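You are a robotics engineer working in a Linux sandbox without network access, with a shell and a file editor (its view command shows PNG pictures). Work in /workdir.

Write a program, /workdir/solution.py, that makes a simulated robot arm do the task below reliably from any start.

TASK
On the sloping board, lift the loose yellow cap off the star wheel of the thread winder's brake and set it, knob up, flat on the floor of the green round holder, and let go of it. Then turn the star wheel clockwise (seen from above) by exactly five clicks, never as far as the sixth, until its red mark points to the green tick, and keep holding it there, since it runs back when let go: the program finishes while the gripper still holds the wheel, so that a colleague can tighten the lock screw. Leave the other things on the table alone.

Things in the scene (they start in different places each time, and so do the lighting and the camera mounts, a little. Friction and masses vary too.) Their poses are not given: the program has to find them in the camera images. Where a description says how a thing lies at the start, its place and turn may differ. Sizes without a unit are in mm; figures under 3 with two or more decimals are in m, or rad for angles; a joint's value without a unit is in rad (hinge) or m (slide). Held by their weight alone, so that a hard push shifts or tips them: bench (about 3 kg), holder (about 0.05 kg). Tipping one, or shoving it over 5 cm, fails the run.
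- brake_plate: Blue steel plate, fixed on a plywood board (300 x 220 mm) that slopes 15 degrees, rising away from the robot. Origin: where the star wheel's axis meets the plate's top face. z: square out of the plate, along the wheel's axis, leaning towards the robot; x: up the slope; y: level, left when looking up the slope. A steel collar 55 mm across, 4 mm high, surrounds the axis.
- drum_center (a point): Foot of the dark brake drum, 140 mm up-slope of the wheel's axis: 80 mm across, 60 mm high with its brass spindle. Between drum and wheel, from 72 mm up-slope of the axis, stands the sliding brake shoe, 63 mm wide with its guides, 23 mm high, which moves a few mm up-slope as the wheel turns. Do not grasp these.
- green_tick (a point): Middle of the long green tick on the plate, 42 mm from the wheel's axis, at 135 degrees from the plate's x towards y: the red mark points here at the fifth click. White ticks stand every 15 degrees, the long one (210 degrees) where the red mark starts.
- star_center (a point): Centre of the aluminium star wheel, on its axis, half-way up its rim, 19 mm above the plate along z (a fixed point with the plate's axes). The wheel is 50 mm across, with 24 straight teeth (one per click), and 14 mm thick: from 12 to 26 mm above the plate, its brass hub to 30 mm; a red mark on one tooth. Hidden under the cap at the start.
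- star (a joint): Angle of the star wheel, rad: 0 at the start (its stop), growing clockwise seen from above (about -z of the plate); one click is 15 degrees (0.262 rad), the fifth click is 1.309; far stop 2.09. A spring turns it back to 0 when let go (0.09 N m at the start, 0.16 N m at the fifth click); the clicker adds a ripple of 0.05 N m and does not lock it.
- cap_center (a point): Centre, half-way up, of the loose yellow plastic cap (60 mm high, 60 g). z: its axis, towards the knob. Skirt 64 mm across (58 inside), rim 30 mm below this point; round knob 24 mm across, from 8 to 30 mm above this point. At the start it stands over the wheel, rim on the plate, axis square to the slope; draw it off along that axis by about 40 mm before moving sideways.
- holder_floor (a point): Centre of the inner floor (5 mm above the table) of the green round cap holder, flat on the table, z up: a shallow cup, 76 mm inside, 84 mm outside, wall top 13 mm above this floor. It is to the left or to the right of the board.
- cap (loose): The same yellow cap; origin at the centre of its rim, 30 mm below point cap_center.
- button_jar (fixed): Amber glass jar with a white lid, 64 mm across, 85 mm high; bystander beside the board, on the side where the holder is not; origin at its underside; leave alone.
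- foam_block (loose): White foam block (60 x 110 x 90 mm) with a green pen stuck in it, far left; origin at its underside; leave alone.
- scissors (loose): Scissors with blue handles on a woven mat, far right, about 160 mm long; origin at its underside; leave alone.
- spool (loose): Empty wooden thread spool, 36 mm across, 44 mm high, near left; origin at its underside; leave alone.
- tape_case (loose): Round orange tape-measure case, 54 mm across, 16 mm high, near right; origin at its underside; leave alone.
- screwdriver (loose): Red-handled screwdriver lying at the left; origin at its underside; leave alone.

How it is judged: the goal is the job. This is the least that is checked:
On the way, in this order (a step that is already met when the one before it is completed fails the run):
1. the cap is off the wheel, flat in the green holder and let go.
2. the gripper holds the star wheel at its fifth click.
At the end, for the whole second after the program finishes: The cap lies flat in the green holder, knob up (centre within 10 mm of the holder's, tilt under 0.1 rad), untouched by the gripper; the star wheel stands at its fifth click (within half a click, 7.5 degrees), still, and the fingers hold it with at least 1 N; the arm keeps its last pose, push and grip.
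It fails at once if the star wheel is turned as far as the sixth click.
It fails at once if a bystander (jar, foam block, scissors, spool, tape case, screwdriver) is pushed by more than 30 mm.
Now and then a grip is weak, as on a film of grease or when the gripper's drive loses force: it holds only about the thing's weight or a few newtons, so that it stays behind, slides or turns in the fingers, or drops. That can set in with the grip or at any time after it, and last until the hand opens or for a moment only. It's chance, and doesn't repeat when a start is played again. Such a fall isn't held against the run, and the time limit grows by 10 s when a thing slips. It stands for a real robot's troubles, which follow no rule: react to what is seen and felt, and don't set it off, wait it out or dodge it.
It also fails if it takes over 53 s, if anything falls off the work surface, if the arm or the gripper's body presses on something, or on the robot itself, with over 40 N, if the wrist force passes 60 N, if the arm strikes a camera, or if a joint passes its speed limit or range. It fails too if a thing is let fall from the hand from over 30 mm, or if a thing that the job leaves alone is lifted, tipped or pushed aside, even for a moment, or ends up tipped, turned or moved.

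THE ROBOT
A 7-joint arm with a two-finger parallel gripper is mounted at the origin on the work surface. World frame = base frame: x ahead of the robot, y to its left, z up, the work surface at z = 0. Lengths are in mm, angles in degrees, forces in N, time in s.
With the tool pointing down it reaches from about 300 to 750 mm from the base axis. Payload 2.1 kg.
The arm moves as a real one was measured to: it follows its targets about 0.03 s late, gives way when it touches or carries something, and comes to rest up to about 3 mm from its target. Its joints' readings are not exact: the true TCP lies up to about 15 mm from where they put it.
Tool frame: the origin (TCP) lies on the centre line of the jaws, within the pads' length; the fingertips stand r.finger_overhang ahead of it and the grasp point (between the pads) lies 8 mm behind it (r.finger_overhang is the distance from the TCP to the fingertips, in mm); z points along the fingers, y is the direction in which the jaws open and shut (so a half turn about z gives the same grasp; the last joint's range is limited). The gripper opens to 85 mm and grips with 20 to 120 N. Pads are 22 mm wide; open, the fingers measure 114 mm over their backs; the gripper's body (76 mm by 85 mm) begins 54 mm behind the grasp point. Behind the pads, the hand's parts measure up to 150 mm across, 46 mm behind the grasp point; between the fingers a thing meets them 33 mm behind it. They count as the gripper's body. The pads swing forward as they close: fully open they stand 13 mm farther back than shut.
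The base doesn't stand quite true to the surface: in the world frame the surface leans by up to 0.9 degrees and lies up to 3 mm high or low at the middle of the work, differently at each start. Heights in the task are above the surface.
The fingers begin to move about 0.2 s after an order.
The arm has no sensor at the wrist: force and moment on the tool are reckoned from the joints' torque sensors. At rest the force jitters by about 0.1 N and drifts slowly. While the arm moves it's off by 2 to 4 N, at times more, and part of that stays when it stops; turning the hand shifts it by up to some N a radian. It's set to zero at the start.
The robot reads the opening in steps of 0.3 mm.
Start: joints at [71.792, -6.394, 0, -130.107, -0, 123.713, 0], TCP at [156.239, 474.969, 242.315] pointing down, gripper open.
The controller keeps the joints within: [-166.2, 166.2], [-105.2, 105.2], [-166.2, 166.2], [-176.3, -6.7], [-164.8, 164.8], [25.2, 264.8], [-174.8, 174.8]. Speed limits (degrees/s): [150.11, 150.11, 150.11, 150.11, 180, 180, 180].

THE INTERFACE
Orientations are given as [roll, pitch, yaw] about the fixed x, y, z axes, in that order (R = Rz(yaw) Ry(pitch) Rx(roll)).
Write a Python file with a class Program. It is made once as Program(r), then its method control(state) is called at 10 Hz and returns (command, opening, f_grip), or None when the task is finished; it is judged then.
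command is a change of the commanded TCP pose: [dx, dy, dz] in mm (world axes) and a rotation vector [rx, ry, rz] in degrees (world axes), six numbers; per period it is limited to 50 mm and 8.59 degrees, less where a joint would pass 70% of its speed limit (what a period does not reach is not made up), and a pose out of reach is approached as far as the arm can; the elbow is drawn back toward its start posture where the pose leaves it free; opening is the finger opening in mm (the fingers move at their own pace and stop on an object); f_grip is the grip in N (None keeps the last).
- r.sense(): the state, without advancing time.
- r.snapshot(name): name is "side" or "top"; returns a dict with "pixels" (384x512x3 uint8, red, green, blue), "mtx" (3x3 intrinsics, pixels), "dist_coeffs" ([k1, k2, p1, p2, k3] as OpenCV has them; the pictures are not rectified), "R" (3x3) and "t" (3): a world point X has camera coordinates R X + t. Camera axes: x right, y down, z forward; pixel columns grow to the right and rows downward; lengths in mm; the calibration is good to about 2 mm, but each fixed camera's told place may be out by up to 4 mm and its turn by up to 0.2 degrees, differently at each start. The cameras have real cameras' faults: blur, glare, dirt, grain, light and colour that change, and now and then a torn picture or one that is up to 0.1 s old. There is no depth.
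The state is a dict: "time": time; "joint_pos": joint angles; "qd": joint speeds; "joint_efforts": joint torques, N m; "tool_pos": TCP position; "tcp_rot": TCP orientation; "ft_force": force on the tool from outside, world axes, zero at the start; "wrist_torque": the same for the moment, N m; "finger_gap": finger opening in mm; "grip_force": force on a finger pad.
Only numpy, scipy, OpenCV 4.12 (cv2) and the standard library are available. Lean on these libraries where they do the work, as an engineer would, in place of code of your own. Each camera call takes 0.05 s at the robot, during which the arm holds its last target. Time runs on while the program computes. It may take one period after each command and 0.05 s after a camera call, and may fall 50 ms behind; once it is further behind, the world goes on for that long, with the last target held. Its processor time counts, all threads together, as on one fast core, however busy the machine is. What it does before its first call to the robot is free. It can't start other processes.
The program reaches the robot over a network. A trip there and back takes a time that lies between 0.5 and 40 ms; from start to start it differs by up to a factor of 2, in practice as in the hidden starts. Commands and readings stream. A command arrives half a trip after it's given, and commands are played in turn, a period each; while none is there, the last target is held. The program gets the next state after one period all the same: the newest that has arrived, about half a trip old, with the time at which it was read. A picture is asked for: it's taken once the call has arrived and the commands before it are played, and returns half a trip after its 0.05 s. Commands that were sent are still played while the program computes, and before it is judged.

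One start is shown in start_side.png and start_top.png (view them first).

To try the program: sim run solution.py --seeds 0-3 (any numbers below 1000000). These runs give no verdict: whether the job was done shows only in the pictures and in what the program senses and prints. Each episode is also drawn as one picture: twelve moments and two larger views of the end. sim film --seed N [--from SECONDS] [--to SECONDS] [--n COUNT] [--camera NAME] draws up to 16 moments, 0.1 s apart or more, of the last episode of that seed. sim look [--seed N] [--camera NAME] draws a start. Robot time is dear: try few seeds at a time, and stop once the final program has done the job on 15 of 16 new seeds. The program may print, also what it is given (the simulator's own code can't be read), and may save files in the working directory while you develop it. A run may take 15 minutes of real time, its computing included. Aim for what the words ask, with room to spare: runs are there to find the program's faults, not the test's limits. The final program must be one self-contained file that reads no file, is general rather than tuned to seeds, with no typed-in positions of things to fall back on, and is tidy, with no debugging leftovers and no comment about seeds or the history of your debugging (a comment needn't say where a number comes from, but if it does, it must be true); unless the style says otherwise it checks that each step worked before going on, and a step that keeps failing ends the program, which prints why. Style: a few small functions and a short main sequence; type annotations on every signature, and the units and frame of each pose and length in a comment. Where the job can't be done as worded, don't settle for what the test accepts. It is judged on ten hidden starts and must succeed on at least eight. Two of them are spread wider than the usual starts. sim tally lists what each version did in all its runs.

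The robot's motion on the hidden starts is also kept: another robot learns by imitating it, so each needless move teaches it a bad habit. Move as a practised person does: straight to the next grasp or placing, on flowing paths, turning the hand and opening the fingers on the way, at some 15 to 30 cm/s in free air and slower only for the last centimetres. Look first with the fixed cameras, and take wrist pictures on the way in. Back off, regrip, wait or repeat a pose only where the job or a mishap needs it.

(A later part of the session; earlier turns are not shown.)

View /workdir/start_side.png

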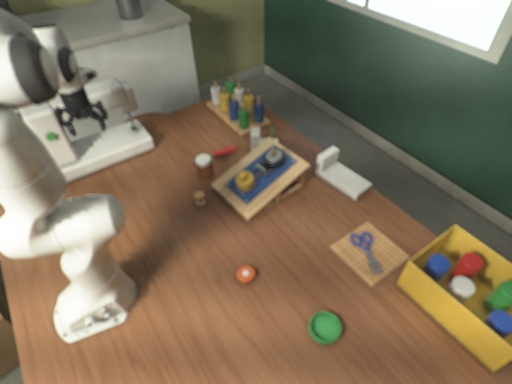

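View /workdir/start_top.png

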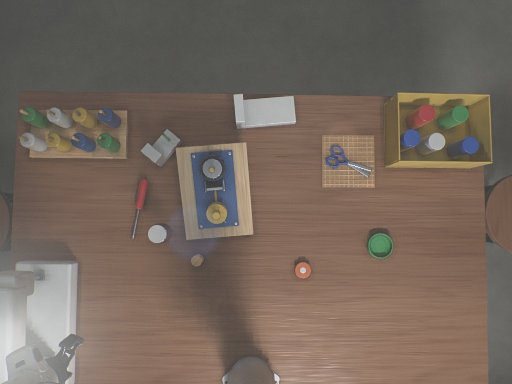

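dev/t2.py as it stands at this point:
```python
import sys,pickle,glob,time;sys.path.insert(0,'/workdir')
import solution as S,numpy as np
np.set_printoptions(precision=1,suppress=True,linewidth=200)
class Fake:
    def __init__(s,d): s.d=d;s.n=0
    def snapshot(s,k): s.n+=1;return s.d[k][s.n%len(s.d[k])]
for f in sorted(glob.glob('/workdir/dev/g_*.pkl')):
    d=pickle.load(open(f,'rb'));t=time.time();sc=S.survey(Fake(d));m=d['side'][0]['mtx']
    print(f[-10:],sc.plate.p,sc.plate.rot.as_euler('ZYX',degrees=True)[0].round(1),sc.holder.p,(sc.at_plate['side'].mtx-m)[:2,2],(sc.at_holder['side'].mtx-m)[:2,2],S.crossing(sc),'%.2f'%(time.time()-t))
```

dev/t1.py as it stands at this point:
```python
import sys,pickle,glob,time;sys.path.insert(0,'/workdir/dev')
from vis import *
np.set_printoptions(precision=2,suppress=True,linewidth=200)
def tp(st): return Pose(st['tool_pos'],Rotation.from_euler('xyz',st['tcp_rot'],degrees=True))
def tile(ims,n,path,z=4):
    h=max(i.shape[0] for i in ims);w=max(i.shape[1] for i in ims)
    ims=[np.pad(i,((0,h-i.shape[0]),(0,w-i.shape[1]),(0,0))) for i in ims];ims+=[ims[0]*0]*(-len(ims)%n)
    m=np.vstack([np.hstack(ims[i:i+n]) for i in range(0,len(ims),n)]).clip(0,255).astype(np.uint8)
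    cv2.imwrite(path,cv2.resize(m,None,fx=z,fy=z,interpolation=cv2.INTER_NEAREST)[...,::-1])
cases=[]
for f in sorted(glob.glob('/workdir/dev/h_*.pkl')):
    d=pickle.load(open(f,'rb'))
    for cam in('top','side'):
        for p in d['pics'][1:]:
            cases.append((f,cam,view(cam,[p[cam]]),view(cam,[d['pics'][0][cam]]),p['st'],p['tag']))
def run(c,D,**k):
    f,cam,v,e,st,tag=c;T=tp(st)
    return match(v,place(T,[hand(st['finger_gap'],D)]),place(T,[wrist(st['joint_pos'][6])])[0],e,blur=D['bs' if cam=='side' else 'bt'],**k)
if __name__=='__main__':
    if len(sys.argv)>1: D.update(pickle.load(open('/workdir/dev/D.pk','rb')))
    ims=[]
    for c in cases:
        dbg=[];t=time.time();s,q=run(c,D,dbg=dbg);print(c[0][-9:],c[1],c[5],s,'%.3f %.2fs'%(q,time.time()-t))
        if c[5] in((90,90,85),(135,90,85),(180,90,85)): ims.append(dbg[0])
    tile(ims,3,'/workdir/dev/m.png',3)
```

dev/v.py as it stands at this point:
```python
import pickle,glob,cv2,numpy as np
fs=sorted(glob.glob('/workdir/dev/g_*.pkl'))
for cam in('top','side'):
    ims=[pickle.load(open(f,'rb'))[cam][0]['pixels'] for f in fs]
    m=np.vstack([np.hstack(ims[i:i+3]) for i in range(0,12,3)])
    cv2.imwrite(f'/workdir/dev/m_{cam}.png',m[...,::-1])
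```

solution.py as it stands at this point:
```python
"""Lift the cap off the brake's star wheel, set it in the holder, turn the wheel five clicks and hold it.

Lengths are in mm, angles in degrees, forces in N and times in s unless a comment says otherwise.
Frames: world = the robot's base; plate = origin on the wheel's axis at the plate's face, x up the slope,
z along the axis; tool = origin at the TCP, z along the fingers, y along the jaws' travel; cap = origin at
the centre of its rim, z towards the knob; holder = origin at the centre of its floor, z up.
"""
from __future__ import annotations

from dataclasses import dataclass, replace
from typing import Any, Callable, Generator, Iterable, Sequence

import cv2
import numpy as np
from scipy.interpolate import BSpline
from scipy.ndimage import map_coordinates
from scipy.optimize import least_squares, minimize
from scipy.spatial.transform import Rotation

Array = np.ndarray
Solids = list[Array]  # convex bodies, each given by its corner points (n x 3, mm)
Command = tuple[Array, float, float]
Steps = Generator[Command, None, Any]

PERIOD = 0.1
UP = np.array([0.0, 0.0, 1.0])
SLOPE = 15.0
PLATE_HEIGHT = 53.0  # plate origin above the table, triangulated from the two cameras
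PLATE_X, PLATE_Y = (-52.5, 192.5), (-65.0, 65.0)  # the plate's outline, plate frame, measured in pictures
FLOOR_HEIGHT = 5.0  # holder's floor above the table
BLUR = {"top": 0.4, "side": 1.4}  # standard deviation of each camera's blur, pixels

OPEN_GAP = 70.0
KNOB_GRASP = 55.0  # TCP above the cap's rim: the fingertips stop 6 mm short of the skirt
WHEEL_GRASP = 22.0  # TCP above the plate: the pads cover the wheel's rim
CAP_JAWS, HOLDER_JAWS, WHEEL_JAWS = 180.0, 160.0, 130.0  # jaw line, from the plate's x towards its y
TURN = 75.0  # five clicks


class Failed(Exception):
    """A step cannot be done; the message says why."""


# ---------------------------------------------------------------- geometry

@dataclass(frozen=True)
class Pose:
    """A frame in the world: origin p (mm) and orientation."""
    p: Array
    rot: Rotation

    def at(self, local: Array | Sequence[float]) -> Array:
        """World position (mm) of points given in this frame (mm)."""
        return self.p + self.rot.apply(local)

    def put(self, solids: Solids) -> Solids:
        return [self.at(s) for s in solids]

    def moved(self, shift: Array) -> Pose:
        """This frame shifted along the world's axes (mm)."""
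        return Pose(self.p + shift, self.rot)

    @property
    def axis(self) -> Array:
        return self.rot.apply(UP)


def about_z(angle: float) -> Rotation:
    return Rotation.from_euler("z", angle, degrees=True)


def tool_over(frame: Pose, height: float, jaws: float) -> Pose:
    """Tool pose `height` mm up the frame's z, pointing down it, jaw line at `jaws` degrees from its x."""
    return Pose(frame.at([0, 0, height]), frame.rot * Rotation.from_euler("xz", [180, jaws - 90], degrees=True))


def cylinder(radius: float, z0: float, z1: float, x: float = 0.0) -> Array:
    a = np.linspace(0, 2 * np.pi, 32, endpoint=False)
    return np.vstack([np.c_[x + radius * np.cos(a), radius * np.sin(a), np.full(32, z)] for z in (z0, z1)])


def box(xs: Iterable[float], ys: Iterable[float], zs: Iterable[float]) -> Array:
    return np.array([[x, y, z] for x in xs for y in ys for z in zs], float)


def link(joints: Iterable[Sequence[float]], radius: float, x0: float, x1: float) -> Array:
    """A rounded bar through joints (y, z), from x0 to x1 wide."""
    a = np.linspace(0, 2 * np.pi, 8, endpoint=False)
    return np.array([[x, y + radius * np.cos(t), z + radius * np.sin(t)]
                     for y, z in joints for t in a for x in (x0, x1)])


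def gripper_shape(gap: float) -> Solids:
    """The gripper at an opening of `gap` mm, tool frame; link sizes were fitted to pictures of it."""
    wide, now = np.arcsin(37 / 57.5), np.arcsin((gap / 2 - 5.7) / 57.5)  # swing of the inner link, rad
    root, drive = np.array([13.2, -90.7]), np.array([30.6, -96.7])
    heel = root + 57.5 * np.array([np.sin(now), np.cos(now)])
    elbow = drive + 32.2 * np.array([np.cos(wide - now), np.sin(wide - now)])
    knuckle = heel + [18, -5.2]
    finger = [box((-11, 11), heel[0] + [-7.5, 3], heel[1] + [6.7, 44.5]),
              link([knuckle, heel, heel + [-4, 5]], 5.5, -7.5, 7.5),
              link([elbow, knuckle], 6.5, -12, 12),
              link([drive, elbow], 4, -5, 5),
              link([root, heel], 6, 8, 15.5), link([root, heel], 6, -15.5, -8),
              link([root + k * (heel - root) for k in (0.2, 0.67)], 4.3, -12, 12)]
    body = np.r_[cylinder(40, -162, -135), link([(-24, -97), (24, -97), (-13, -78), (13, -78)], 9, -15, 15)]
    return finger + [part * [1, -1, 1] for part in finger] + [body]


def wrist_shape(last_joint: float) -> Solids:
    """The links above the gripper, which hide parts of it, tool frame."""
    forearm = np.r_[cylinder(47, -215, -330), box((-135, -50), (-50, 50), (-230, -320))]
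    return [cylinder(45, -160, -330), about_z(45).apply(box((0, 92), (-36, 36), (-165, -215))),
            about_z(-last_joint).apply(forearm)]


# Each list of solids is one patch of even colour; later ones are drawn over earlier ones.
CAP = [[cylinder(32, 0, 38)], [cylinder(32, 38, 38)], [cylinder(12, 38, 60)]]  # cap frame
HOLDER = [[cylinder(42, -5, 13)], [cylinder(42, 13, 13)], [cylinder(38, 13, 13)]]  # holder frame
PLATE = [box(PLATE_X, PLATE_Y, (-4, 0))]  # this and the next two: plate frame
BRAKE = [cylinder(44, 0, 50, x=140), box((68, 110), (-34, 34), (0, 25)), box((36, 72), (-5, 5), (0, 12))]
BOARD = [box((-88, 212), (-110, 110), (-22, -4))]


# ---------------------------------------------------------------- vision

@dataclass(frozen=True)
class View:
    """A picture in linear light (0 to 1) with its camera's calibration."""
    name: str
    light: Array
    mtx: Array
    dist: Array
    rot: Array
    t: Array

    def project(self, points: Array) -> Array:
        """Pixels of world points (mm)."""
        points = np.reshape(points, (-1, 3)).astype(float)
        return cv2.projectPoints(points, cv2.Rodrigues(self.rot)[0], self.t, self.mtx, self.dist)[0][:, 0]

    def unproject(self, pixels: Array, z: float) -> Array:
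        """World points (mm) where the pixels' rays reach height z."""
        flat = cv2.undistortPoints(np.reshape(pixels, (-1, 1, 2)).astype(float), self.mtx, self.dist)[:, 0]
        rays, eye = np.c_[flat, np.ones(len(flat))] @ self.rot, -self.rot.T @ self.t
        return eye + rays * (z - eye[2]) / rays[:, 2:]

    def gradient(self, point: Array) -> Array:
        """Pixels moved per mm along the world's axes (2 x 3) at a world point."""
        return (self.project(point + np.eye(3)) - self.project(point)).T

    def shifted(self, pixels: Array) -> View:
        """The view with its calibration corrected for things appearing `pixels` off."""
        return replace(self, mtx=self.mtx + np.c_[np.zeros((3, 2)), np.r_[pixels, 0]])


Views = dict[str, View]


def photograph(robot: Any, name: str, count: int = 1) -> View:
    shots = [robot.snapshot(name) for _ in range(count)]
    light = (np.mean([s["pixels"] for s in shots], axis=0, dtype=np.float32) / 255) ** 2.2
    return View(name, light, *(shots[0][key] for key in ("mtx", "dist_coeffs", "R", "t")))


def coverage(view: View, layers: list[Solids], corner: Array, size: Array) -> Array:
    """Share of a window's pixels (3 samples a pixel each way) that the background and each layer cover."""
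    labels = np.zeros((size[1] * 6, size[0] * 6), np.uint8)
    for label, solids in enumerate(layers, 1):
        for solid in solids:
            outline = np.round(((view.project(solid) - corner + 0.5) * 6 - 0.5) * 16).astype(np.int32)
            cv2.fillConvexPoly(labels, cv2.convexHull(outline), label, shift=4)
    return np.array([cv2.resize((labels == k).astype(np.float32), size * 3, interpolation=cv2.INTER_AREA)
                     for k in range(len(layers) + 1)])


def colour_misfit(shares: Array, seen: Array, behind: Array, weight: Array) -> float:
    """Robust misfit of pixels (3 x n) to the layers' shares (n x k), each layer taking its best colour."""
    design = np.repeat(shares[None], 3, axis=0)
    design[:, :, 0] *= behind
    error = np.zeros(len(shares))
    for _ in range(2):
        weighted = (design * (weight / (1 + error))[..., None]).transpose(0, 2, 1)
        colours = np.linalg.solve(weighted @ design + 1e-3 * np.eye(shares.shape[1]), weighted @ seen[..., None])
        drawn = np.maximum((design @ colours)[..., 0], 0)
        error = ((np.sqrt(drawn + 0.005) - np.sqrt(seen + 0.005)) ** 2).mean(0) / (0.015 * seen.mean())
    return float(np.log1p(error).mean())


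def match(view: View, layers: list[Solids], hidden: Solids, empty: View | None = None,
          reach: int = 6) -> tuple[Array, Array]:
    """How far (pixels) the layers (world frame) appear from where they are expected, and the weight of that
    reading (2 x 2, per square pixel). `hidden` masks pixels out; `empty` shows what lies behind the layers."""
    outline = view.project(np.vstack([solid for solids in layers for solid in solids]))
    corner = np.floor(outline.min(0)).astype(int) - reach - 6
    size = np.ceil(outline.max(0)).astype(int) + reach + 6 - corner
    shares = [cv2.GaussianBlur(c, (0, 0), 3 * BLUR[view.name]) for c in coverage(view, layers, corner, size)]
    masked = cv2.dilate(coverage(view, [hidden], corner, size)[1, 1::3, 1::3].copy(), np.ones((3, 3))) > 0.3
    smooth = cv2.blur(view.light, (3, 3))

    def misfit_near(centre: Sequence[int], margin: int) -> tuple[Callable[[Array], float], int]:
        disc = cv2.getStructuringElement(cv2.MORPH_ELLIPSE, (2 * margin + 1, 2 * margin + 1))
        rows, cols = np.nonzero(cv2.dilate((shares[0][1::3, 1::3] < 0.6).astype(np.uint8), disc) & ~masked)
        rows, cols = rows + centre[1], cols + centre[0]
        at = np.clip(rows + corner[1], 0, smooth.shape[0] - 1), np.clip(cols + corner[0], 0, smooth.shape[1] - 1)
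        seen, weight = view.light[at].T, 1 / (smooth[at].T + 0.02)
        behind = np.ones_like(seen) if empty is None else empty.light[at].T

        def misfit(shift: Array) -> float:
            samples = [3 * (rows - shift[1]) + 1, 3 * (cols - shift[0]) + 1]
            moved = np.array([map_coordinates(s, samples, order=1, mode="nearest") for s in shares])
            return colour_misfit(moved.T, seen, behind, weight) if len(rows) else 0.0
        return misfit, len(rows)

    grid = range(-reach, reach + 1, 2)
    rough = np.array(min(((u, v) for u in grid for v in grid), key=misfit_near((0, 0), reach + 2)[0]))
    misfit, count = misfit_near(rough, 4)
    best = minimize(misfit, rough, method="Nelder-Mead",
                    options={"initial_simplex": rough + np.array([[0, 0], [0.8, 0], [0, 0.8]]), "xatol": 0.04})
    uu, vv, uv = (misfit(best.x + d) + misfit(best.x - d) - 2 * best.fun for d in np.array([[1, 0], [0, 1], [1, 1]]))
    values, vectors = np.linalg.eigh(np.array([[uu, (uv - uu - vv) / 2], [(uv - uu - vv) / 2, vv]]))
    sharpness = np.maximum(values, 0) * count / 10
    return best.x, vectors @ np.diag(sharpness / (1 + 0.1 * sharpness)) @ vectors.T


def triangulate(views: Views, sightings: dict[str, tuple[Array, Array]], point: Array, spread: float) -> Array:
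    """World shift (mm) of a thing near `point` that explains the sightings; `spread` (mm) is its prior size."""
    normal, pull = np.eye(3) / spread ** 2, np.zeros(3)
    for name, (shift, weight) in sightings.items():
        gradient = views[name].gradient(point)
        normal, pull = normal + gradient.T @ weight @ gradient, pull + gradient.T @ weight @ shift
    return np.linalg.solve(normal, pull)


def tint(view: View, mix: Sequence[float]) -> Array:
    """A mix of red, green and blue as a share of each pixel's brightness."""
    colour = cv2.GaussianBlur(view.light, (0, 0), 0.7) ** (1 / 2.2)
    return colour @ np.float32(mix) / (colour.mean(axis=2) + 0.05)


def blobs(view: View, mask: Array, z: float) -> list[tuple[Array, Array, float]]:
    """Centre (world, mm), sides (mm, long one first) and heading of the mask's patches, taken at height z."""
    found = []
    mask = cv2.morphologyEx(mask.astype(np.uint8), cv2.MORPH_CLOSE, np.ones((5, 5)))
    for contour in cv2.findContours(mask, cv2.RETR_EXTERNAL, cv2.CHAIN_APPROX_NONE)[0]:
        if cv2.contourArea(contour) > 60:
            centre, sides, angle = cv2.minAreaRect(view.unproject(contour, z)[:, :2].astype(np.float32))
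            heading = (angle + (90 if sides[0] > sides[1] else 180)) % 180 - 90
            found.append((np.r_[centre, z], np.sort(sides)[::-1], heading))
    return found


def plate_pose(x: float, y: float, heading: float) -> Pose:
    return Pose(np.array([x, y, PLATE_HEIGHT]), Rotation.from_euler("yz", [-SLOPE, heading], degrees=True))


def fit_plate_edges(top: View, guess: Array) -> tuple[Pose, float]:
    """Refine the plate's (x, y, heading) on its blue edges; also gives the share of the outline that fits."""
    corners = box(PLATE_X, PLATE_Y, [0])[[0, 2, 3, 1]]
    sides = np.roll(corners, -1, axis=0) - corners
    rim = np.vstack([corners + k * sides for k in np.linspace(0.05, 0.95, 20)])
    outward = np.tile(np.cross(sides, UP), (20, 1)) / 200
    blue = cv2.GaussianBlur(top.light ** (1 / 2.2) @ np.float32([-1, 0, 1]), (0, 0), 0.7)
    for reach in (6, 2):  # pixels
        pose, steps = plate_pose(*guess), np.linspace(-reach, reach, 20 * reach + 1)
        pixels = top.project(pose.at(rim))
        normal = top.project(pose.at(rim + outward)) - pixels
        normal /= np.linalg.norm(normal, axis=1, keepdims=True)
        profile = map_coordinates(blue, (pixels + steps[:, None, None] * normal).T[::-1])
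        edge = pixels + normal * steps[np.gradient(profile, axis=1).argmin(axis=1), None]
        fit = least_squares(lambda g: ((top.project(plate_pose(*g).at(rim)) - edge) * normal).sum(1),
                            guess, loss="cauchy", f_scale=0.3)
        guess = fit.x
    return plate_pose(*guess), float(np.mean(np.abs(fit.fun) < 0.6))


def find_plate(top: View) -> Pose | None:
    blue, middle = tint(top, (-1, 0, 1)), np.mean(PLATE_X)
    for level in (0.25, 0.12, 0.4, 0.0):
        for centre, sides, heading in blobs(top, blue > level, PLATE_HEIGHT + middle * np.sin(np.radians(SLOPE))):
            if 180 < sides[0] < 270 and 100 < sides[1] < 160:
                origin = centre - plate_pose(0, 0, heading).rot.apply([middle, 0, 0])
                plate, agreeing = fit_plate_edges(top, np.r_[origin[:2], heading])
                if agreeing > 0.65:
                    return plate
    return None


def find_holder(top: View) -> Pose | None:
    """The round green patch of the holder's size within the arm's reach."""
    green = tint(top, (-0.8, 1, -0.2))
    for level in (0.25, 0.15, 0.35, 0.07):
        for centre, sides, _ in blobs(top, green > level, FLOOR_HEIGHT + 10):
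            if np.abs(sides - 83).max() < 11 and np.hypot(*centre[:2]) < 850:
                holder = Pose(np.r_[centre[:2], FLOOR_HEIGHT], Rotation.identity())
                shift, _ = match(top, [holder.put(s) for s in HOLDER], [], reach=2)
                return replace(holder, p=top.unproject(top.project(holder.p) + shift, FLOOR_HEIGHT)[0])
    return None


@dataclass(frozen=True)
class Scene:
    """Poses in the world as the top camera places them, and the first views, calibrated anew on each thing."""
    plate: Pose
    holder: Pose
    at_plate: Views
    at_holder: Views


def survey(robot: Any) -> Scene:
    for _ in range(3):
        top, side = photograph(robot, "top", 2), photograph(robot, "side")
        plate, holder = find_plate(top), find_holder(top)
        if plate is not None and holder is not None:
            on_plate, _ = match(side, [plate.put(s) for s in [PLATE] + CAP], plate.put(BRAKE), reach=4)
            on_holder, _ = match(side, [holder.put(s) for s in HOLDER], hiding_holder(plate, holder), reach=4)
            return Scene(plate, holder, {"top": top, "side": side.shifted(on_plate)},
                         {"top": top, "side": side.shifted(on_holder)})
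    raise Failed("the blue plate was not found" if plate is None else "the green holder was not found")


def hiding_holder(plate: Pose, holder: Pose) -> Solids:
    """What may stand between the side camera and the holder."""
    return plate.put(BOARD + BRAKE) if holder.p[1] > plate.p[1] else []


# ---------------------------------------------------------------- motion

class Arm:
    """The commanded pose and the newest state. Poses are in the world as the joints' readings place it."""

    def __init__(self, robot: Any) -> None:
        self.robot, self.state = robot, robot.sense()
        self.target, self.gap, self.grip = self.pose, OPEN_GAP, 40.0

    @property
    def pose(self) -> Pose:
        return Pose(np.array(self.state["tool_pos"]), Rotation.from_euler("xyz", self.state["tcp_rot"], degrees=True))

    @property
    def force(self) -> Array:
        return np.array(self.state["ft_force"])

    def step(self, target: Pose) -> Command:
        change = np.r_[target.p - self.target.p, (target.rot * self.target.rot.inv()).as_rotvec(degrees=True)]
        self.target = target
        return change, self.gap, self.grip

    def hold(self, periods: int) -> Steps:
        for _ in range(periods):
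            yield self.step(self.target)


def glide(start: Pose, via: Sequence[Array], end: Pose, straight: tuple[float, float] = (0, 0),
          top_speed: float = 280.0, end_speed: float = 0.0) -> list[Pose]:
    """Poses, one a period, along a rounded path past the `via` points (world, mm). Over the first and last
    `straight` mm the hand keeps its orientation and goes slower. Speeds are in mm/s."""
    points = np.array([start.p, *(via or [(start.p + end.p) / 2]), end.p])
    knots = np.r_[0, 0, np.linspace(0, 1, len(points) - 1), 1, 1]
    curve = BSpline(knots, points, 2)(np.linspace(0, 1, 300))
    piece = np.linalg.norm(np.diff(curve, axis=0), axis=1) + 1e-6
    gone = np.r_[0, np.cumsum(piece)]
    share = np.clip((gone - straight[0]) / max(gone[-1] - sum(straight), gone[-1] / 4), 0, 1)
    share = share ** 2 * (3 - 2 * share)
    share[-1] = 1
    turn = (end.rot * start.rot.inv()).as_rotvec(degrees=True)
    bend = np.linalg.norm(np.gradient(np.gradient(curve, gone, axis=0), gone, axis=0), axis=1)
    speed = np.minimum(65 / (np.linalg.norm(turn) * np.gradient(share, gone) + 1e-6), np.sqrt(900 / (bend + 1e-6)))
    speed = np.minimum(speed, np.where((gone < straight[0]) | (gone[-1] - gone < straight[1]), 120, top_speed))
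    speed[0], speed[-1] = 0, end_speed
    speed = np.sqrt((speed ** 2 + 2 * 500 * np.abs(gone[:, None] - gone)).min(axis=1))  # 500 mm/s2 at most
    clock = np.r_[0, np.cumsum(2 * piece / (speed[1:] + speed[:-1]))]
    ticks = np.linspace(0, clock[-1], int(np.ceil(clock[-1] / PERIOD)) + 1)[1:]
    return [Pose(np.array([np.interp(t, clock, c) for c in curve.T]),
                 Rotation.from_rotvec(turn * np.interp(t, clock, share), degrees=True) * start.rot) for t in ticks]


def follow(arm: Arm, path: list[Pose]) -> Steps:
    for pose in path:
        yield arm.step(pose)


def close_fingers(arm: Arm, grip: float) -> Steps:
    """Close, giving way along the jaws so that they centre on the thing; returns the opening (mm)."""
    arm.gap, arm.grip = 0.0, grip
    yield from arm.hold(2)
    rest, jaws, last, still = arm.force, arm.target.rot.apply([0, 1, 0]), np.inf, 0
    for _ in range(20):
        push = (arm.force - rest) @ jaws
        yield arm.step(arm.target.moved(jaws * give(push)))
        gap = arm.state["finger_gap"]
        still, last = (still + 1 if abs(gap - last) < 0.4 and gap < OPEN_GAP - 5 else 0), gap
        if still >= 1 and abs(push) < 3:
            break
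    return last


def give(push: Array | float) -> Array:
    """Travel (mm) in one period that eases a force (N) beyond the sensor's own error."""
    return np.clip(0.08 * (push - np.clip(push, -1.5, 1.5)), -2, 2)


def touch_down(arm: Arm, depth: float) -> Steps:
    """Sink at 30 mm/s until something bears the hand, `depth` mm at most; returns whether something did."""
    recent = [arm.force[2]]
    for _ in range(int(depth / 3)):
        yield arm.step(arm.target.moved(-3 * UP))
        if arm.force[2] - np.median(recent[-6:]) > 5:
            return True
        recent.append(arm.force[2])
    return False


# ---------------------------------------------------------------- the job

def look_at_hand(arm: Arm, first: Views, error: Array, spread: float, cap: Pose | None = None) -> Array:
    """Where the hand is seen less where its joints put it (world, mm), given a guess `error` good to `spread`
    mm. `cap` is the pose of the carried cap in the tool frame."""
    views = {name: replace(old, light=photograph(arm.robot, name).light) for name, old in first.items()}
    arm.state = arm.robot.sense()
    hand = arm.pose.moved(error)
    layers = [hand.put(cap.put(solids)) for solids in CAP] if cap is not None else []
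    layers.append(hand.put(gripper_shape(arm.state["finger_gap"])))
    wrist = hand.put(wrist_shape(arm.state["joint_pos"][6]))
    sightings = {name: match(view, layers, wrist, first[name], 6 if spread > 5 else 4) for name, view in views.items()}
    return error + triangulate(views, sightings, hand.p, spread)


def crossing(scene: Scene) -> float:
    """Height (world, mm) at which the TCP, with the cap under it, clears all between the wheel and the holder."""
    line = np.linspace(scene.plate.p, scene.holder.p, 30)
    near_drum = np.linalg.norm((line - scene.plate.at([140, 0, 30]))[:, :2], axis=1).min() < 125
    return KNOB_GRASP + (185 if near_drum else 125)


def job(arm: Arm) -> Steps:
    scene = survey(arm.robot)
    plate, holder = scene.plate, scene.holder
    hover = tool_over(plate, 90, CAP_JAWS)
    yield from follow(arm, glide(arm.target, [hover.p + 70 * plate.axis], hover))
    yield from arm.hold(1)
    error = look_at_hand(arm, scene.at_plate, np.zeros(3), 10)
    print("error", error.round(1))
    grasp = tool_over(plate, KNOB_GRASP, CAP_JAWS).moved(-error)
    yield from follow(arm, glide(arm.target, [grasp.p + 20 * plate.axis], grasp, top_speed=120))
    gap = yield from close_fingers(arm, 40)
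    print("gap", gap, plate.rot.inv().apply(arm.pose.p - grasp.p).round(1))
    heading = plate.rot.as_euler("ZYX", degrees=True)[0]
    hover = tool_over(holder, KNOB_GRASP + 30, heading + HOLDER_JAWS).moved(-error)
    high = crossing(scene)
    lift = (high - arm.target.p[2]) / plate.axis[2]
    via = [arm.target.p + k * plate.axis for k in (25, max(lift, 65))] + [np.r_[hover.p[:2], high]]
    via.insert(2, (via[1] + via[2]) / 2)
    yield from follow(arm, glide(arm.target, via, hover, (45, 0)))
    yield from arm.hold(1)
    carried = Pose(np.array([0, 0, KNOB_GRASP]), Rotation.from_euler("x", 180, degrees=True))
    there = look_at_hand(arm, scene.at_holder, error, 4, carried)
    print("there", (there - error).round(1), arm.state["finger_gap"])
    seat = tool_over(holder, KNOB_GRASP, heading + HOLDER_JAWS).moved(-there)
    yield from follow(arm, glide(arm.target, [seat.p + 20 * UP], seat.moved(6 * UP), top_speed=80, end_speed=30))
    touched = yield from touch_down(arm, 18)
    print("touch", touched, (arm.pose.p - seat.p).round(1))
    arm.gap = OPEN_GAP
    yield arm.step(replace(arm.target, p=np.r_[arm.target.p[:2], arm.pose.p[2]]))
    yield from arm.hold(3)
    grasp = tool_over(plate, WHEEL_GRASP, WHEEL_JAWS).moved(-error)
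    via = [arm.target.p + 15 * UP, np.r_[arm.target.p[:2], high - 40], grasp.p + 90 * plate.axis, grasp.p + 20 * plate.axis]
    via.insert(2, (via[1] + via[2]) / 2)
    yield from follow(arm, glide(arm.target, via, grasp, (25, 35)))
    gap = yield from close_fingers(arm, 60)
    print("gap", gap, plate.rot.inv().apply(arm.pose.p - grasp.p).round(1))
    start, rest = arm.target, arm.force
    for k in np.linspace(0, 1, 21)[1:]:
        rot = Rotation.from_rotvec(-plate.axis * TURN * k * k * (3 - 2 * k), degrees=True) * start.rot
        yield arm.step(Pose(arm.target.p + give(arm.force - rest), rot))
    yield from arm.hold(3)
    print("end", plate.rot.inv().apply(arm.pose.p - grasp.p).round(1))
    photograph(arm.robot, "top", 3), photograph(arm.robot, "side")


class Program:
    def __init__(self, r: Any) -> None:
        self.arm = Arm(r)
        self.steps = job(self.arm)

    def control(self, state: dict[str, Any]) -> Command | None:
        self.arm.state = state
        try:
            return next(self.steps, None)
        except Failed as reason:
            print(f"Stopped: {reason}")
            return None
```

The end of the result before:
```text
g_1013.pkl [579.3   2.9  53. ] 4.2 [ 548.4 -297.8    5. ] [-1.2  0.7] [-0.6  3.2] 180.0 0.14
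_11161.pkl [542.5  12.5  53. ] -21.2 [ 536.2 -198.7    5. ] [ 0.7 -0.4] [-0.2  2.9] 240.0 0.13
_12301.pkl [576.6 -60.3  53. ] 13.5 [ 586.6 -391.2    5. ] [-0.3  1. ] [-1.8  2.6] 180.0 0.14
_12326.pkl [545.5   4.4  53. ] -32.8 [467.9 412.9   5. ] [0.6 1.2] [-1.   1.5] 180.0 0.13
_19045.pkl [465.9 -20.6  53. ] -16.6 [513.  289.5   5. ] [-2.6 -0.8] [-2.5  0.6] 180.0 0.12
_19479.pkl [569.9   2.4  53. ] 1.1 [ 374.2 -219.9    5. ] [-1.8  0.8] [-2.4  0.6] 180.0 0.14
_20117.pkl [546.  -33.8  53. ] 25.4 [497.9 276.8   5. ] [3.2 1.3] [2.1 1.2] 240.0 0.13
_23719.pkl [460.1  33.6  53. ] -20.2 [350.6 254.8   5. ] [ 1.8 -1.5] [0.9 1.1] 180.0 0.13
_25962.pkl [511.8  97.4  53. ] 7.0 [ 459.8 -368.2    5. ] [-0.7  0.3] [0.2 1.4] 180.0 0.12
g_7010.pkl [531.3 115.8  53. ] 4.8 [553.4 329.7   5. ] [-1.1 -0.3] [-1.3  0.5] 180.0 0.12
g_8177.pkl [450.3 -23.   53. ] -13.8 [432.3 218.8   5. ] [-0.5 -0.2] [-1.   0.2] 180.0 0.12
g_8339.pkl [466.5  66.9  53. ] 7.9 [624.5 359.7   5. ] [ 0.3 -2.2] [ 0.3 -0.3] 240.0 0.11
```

```bash
cd /workdir; cat > dev/ov.py <<'E'
import sys,pickle,glob,time;sys.path.insert(0,'/workdir')
import solution as S,numpy as np,cv2
np.set_printoptions(precision=1,suppress=True,linewidth=200)
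class Fake:
    def __init__(s,d): s.d=d;s.n=0
    def snapshot(s,k): s.n+=1;return s.d[k][s.n%len(s.d[k])]
def over(v,layers,c,h=20,z=8):
    u0=np.round(v.project(c)[0]).astype(int)-h
    im=np.pad(v.light,((60,60),(60,60),(0,0)))[u0[1]+60:u0[1]+60+2*h,u0[0]+60:u0[0]+60+2*h]
    im=cv2.resize((im**(1/2.4)*255).clip(0,255).astype(np.uint8),None,fx=z,fy=z,interpolation=cv2.INTER_CUBIC)
    for l in layers:
        m=np.zeros(im.shape[:2],np.uint8)
        for P in l: cv2.fillConvexPoly(m,cv2.convexHull(((v.project(P)-u0+.5)*z).astype(np.int32)),1)
        cv2.drawContours(im,cv2.findContours(m,1,1)[0],-1,(255,0,0),1)
    return im
def tile(ims,n,path='/workdir/dev/m.png'):
    ims=ims+[ims[0]*0]*(-len(ims)%n);cv2.imwrite(path,np.vstack([np.hstack(ims[i:i+n]) for i in range(0,len(ims),n)])[...,::-1])
if __name__=='__main__':
  ims=[]
  for f in sorted(glob.glob('/workdir/dev/g_*.pkl')):
    d=pickle.load(open(f,'rb'));sc=S.survey(Fake(d))
    for k in('top','side'):
        ims+=[over(sc.at_plate[k],[sc.plate.put(s) for s in [S.PLATE]+S.CAP],sc.plate.at([0,0,15]),25,5),over(sc.at_holder[k],[sc.holder.put(s) for s in S.HOLDER],sc.holder.p,25,5)]
  tile(ims,8)
E
python3 dev/ov.py
```

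View /workdir/dev/m.png

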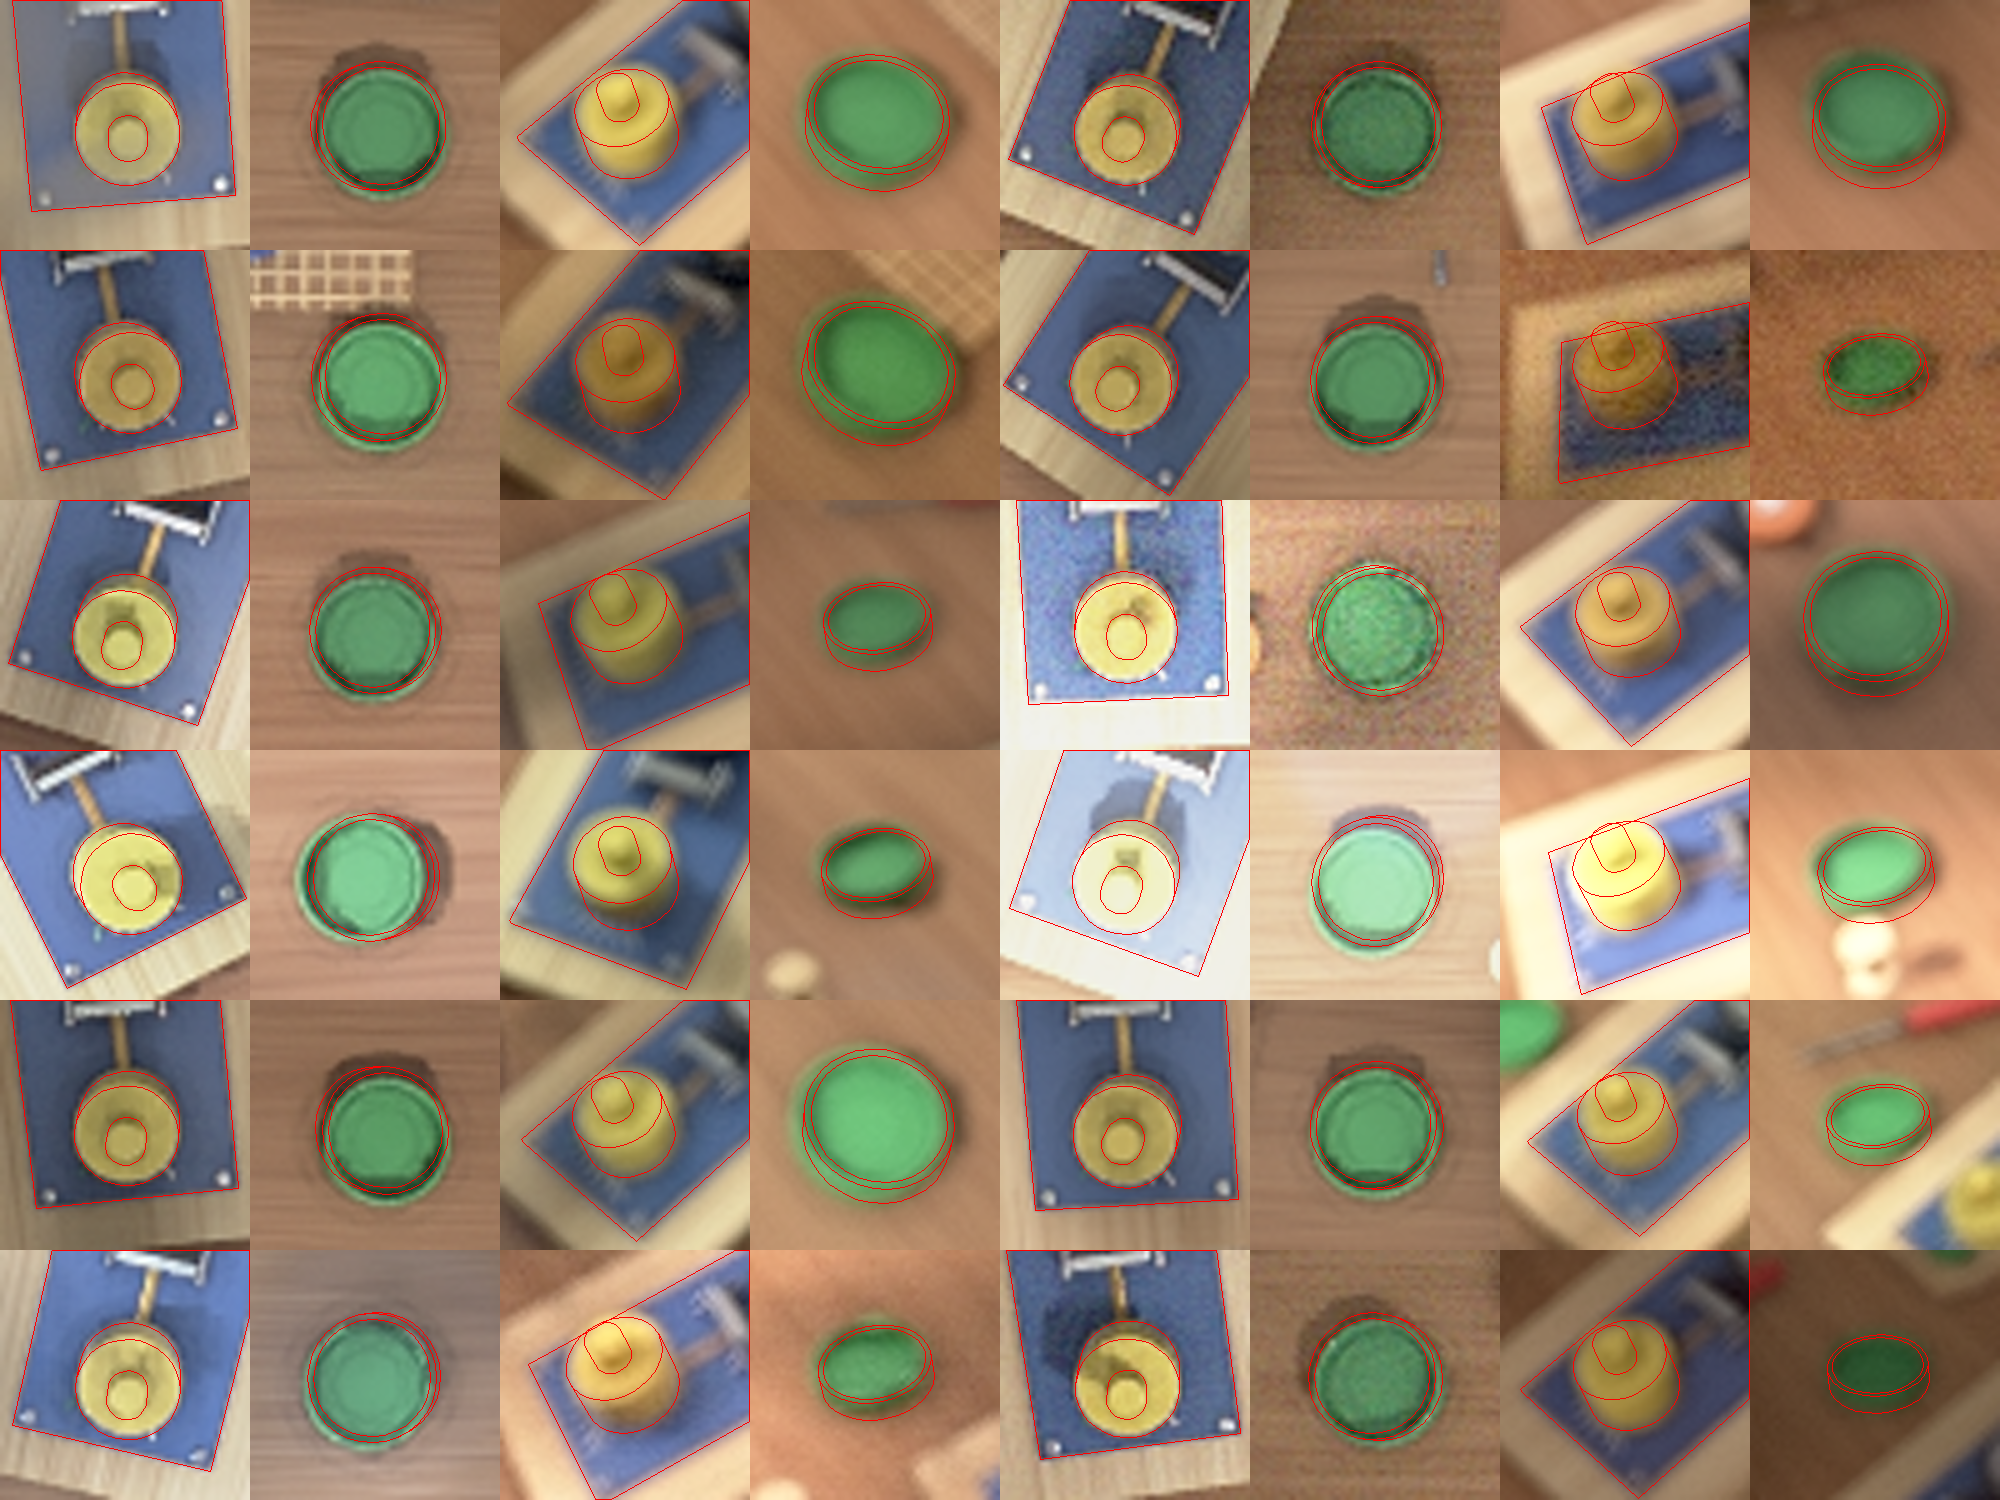

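```bash
cd /workdir; python3 - <<'E'
s=open('solution.py').read()
s=s.replace("HOLDER = [[cylinder(42, -5, 13)], [cylinder(42, 13, 13)], [cylinder(38, 13, 13)]]  # holder frame","HOLDER = [cylinder(42, -5, 13)]  # holder frame")
s=s.replace("match(top, [holder.put(s) for s in HOLDER], []","match(top.unshaded(), [holder.put(HOLDER)], []")
s=s.replace("match(side, [holder.put(s) for s in HOLDER],","match(side.unshaded(), [holder.put(HOLDER)],")
s=s.replace('''    def shifted(self''','''    def unshaded(self) -> View:
        """The view with every pixel at one brightness, so that shadows vanish and hues remain."""
        return replace(self, light=0.3 * self.light / (self.light.mean(axis=2, keepdims=True) + 1e-3))

    def shifted(self''')
open('solution.py','w').write(s)
E
sed -i 's/\[sc.holder.put(s) for s in S.HOLDER\]/[sc.holder.put(S.HOLDER)]/' dev/ov.py; python3 dev/t2.py; python3 dev/ov.py
```

View /workdir/dev/m.png

```text
g_1013.pkl [579.3   2.9  53. ] 4.2 [ 543.5 -300.     5. ] [-1.2  0.7] [-0.8  1.2] 180.0 0.16
_11161.pkl [542.5  12.5  53. ] -21.2 [ 530.9 -199.4    5. ] [ 0.7 -0.4] [ 0.1 -1.1] 240.0 0.13
_12301.pkl [576.6 -60.3  53. ] 13.5 [ 580.2 -391.6    5. ] [-0.3  1. ] [-0.7  0.2] 180.0 0.14
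_12326.pkl [545.5   4.4  53. ] -32.8 [461.8 414.2   5. ] [0.6 1.2] [-0.2  0.4] 180.0 0.13
_19045.pkl [465.9 -20.6  53. ] -16.6 [507.2 290.5   5. ] [-2.6 -0.8] [-1.8 -0.9] 180.0 0.13
_19479.pkl [569.9   2.4  53. ] 1.1 [ 375.4 -217.8    5. ] [-1.8  0.8] [-2.3  0.1] 180.0 0.13
_20117.pkl [546.  -33.8  53. ] 25.4 [496.9 284.6   5. ] [3.2 1.3] [2.3 0.6] 240.0 0.14
_23719.pkl [460.1  33.6  53. ] -20.2 [344.  257.7   5. ] [ 1.8 -1.5] [ 1.  -0.3] 180.0 0.13
_25962.pkl [511.8  97.4  53. ] 7.0 [ 452.4 -370.5    5. ] [-0.7  0.3] [ 0.1 -0.9] 180.0 0.13
g_7010.pkl [531.3 115.8  53. ] 4.8 [548.  329.7   5. ] [-1.1 -0.3] [-0.9 -1. ] 180.0 0.12
g_8177.pkl [450.3 -23.   53. ] -13.8 [427.9 222.2   5. ] [-0.5 -0.2] [-0.7 -1.2] 180.0 0.13
g_8339.pkl [466.5  66.9  53. ] 7.9 [620.4 357.2   5. ] [ 0.3 -2.2] [ 0.7 -1.6] 240.0 0.12
```

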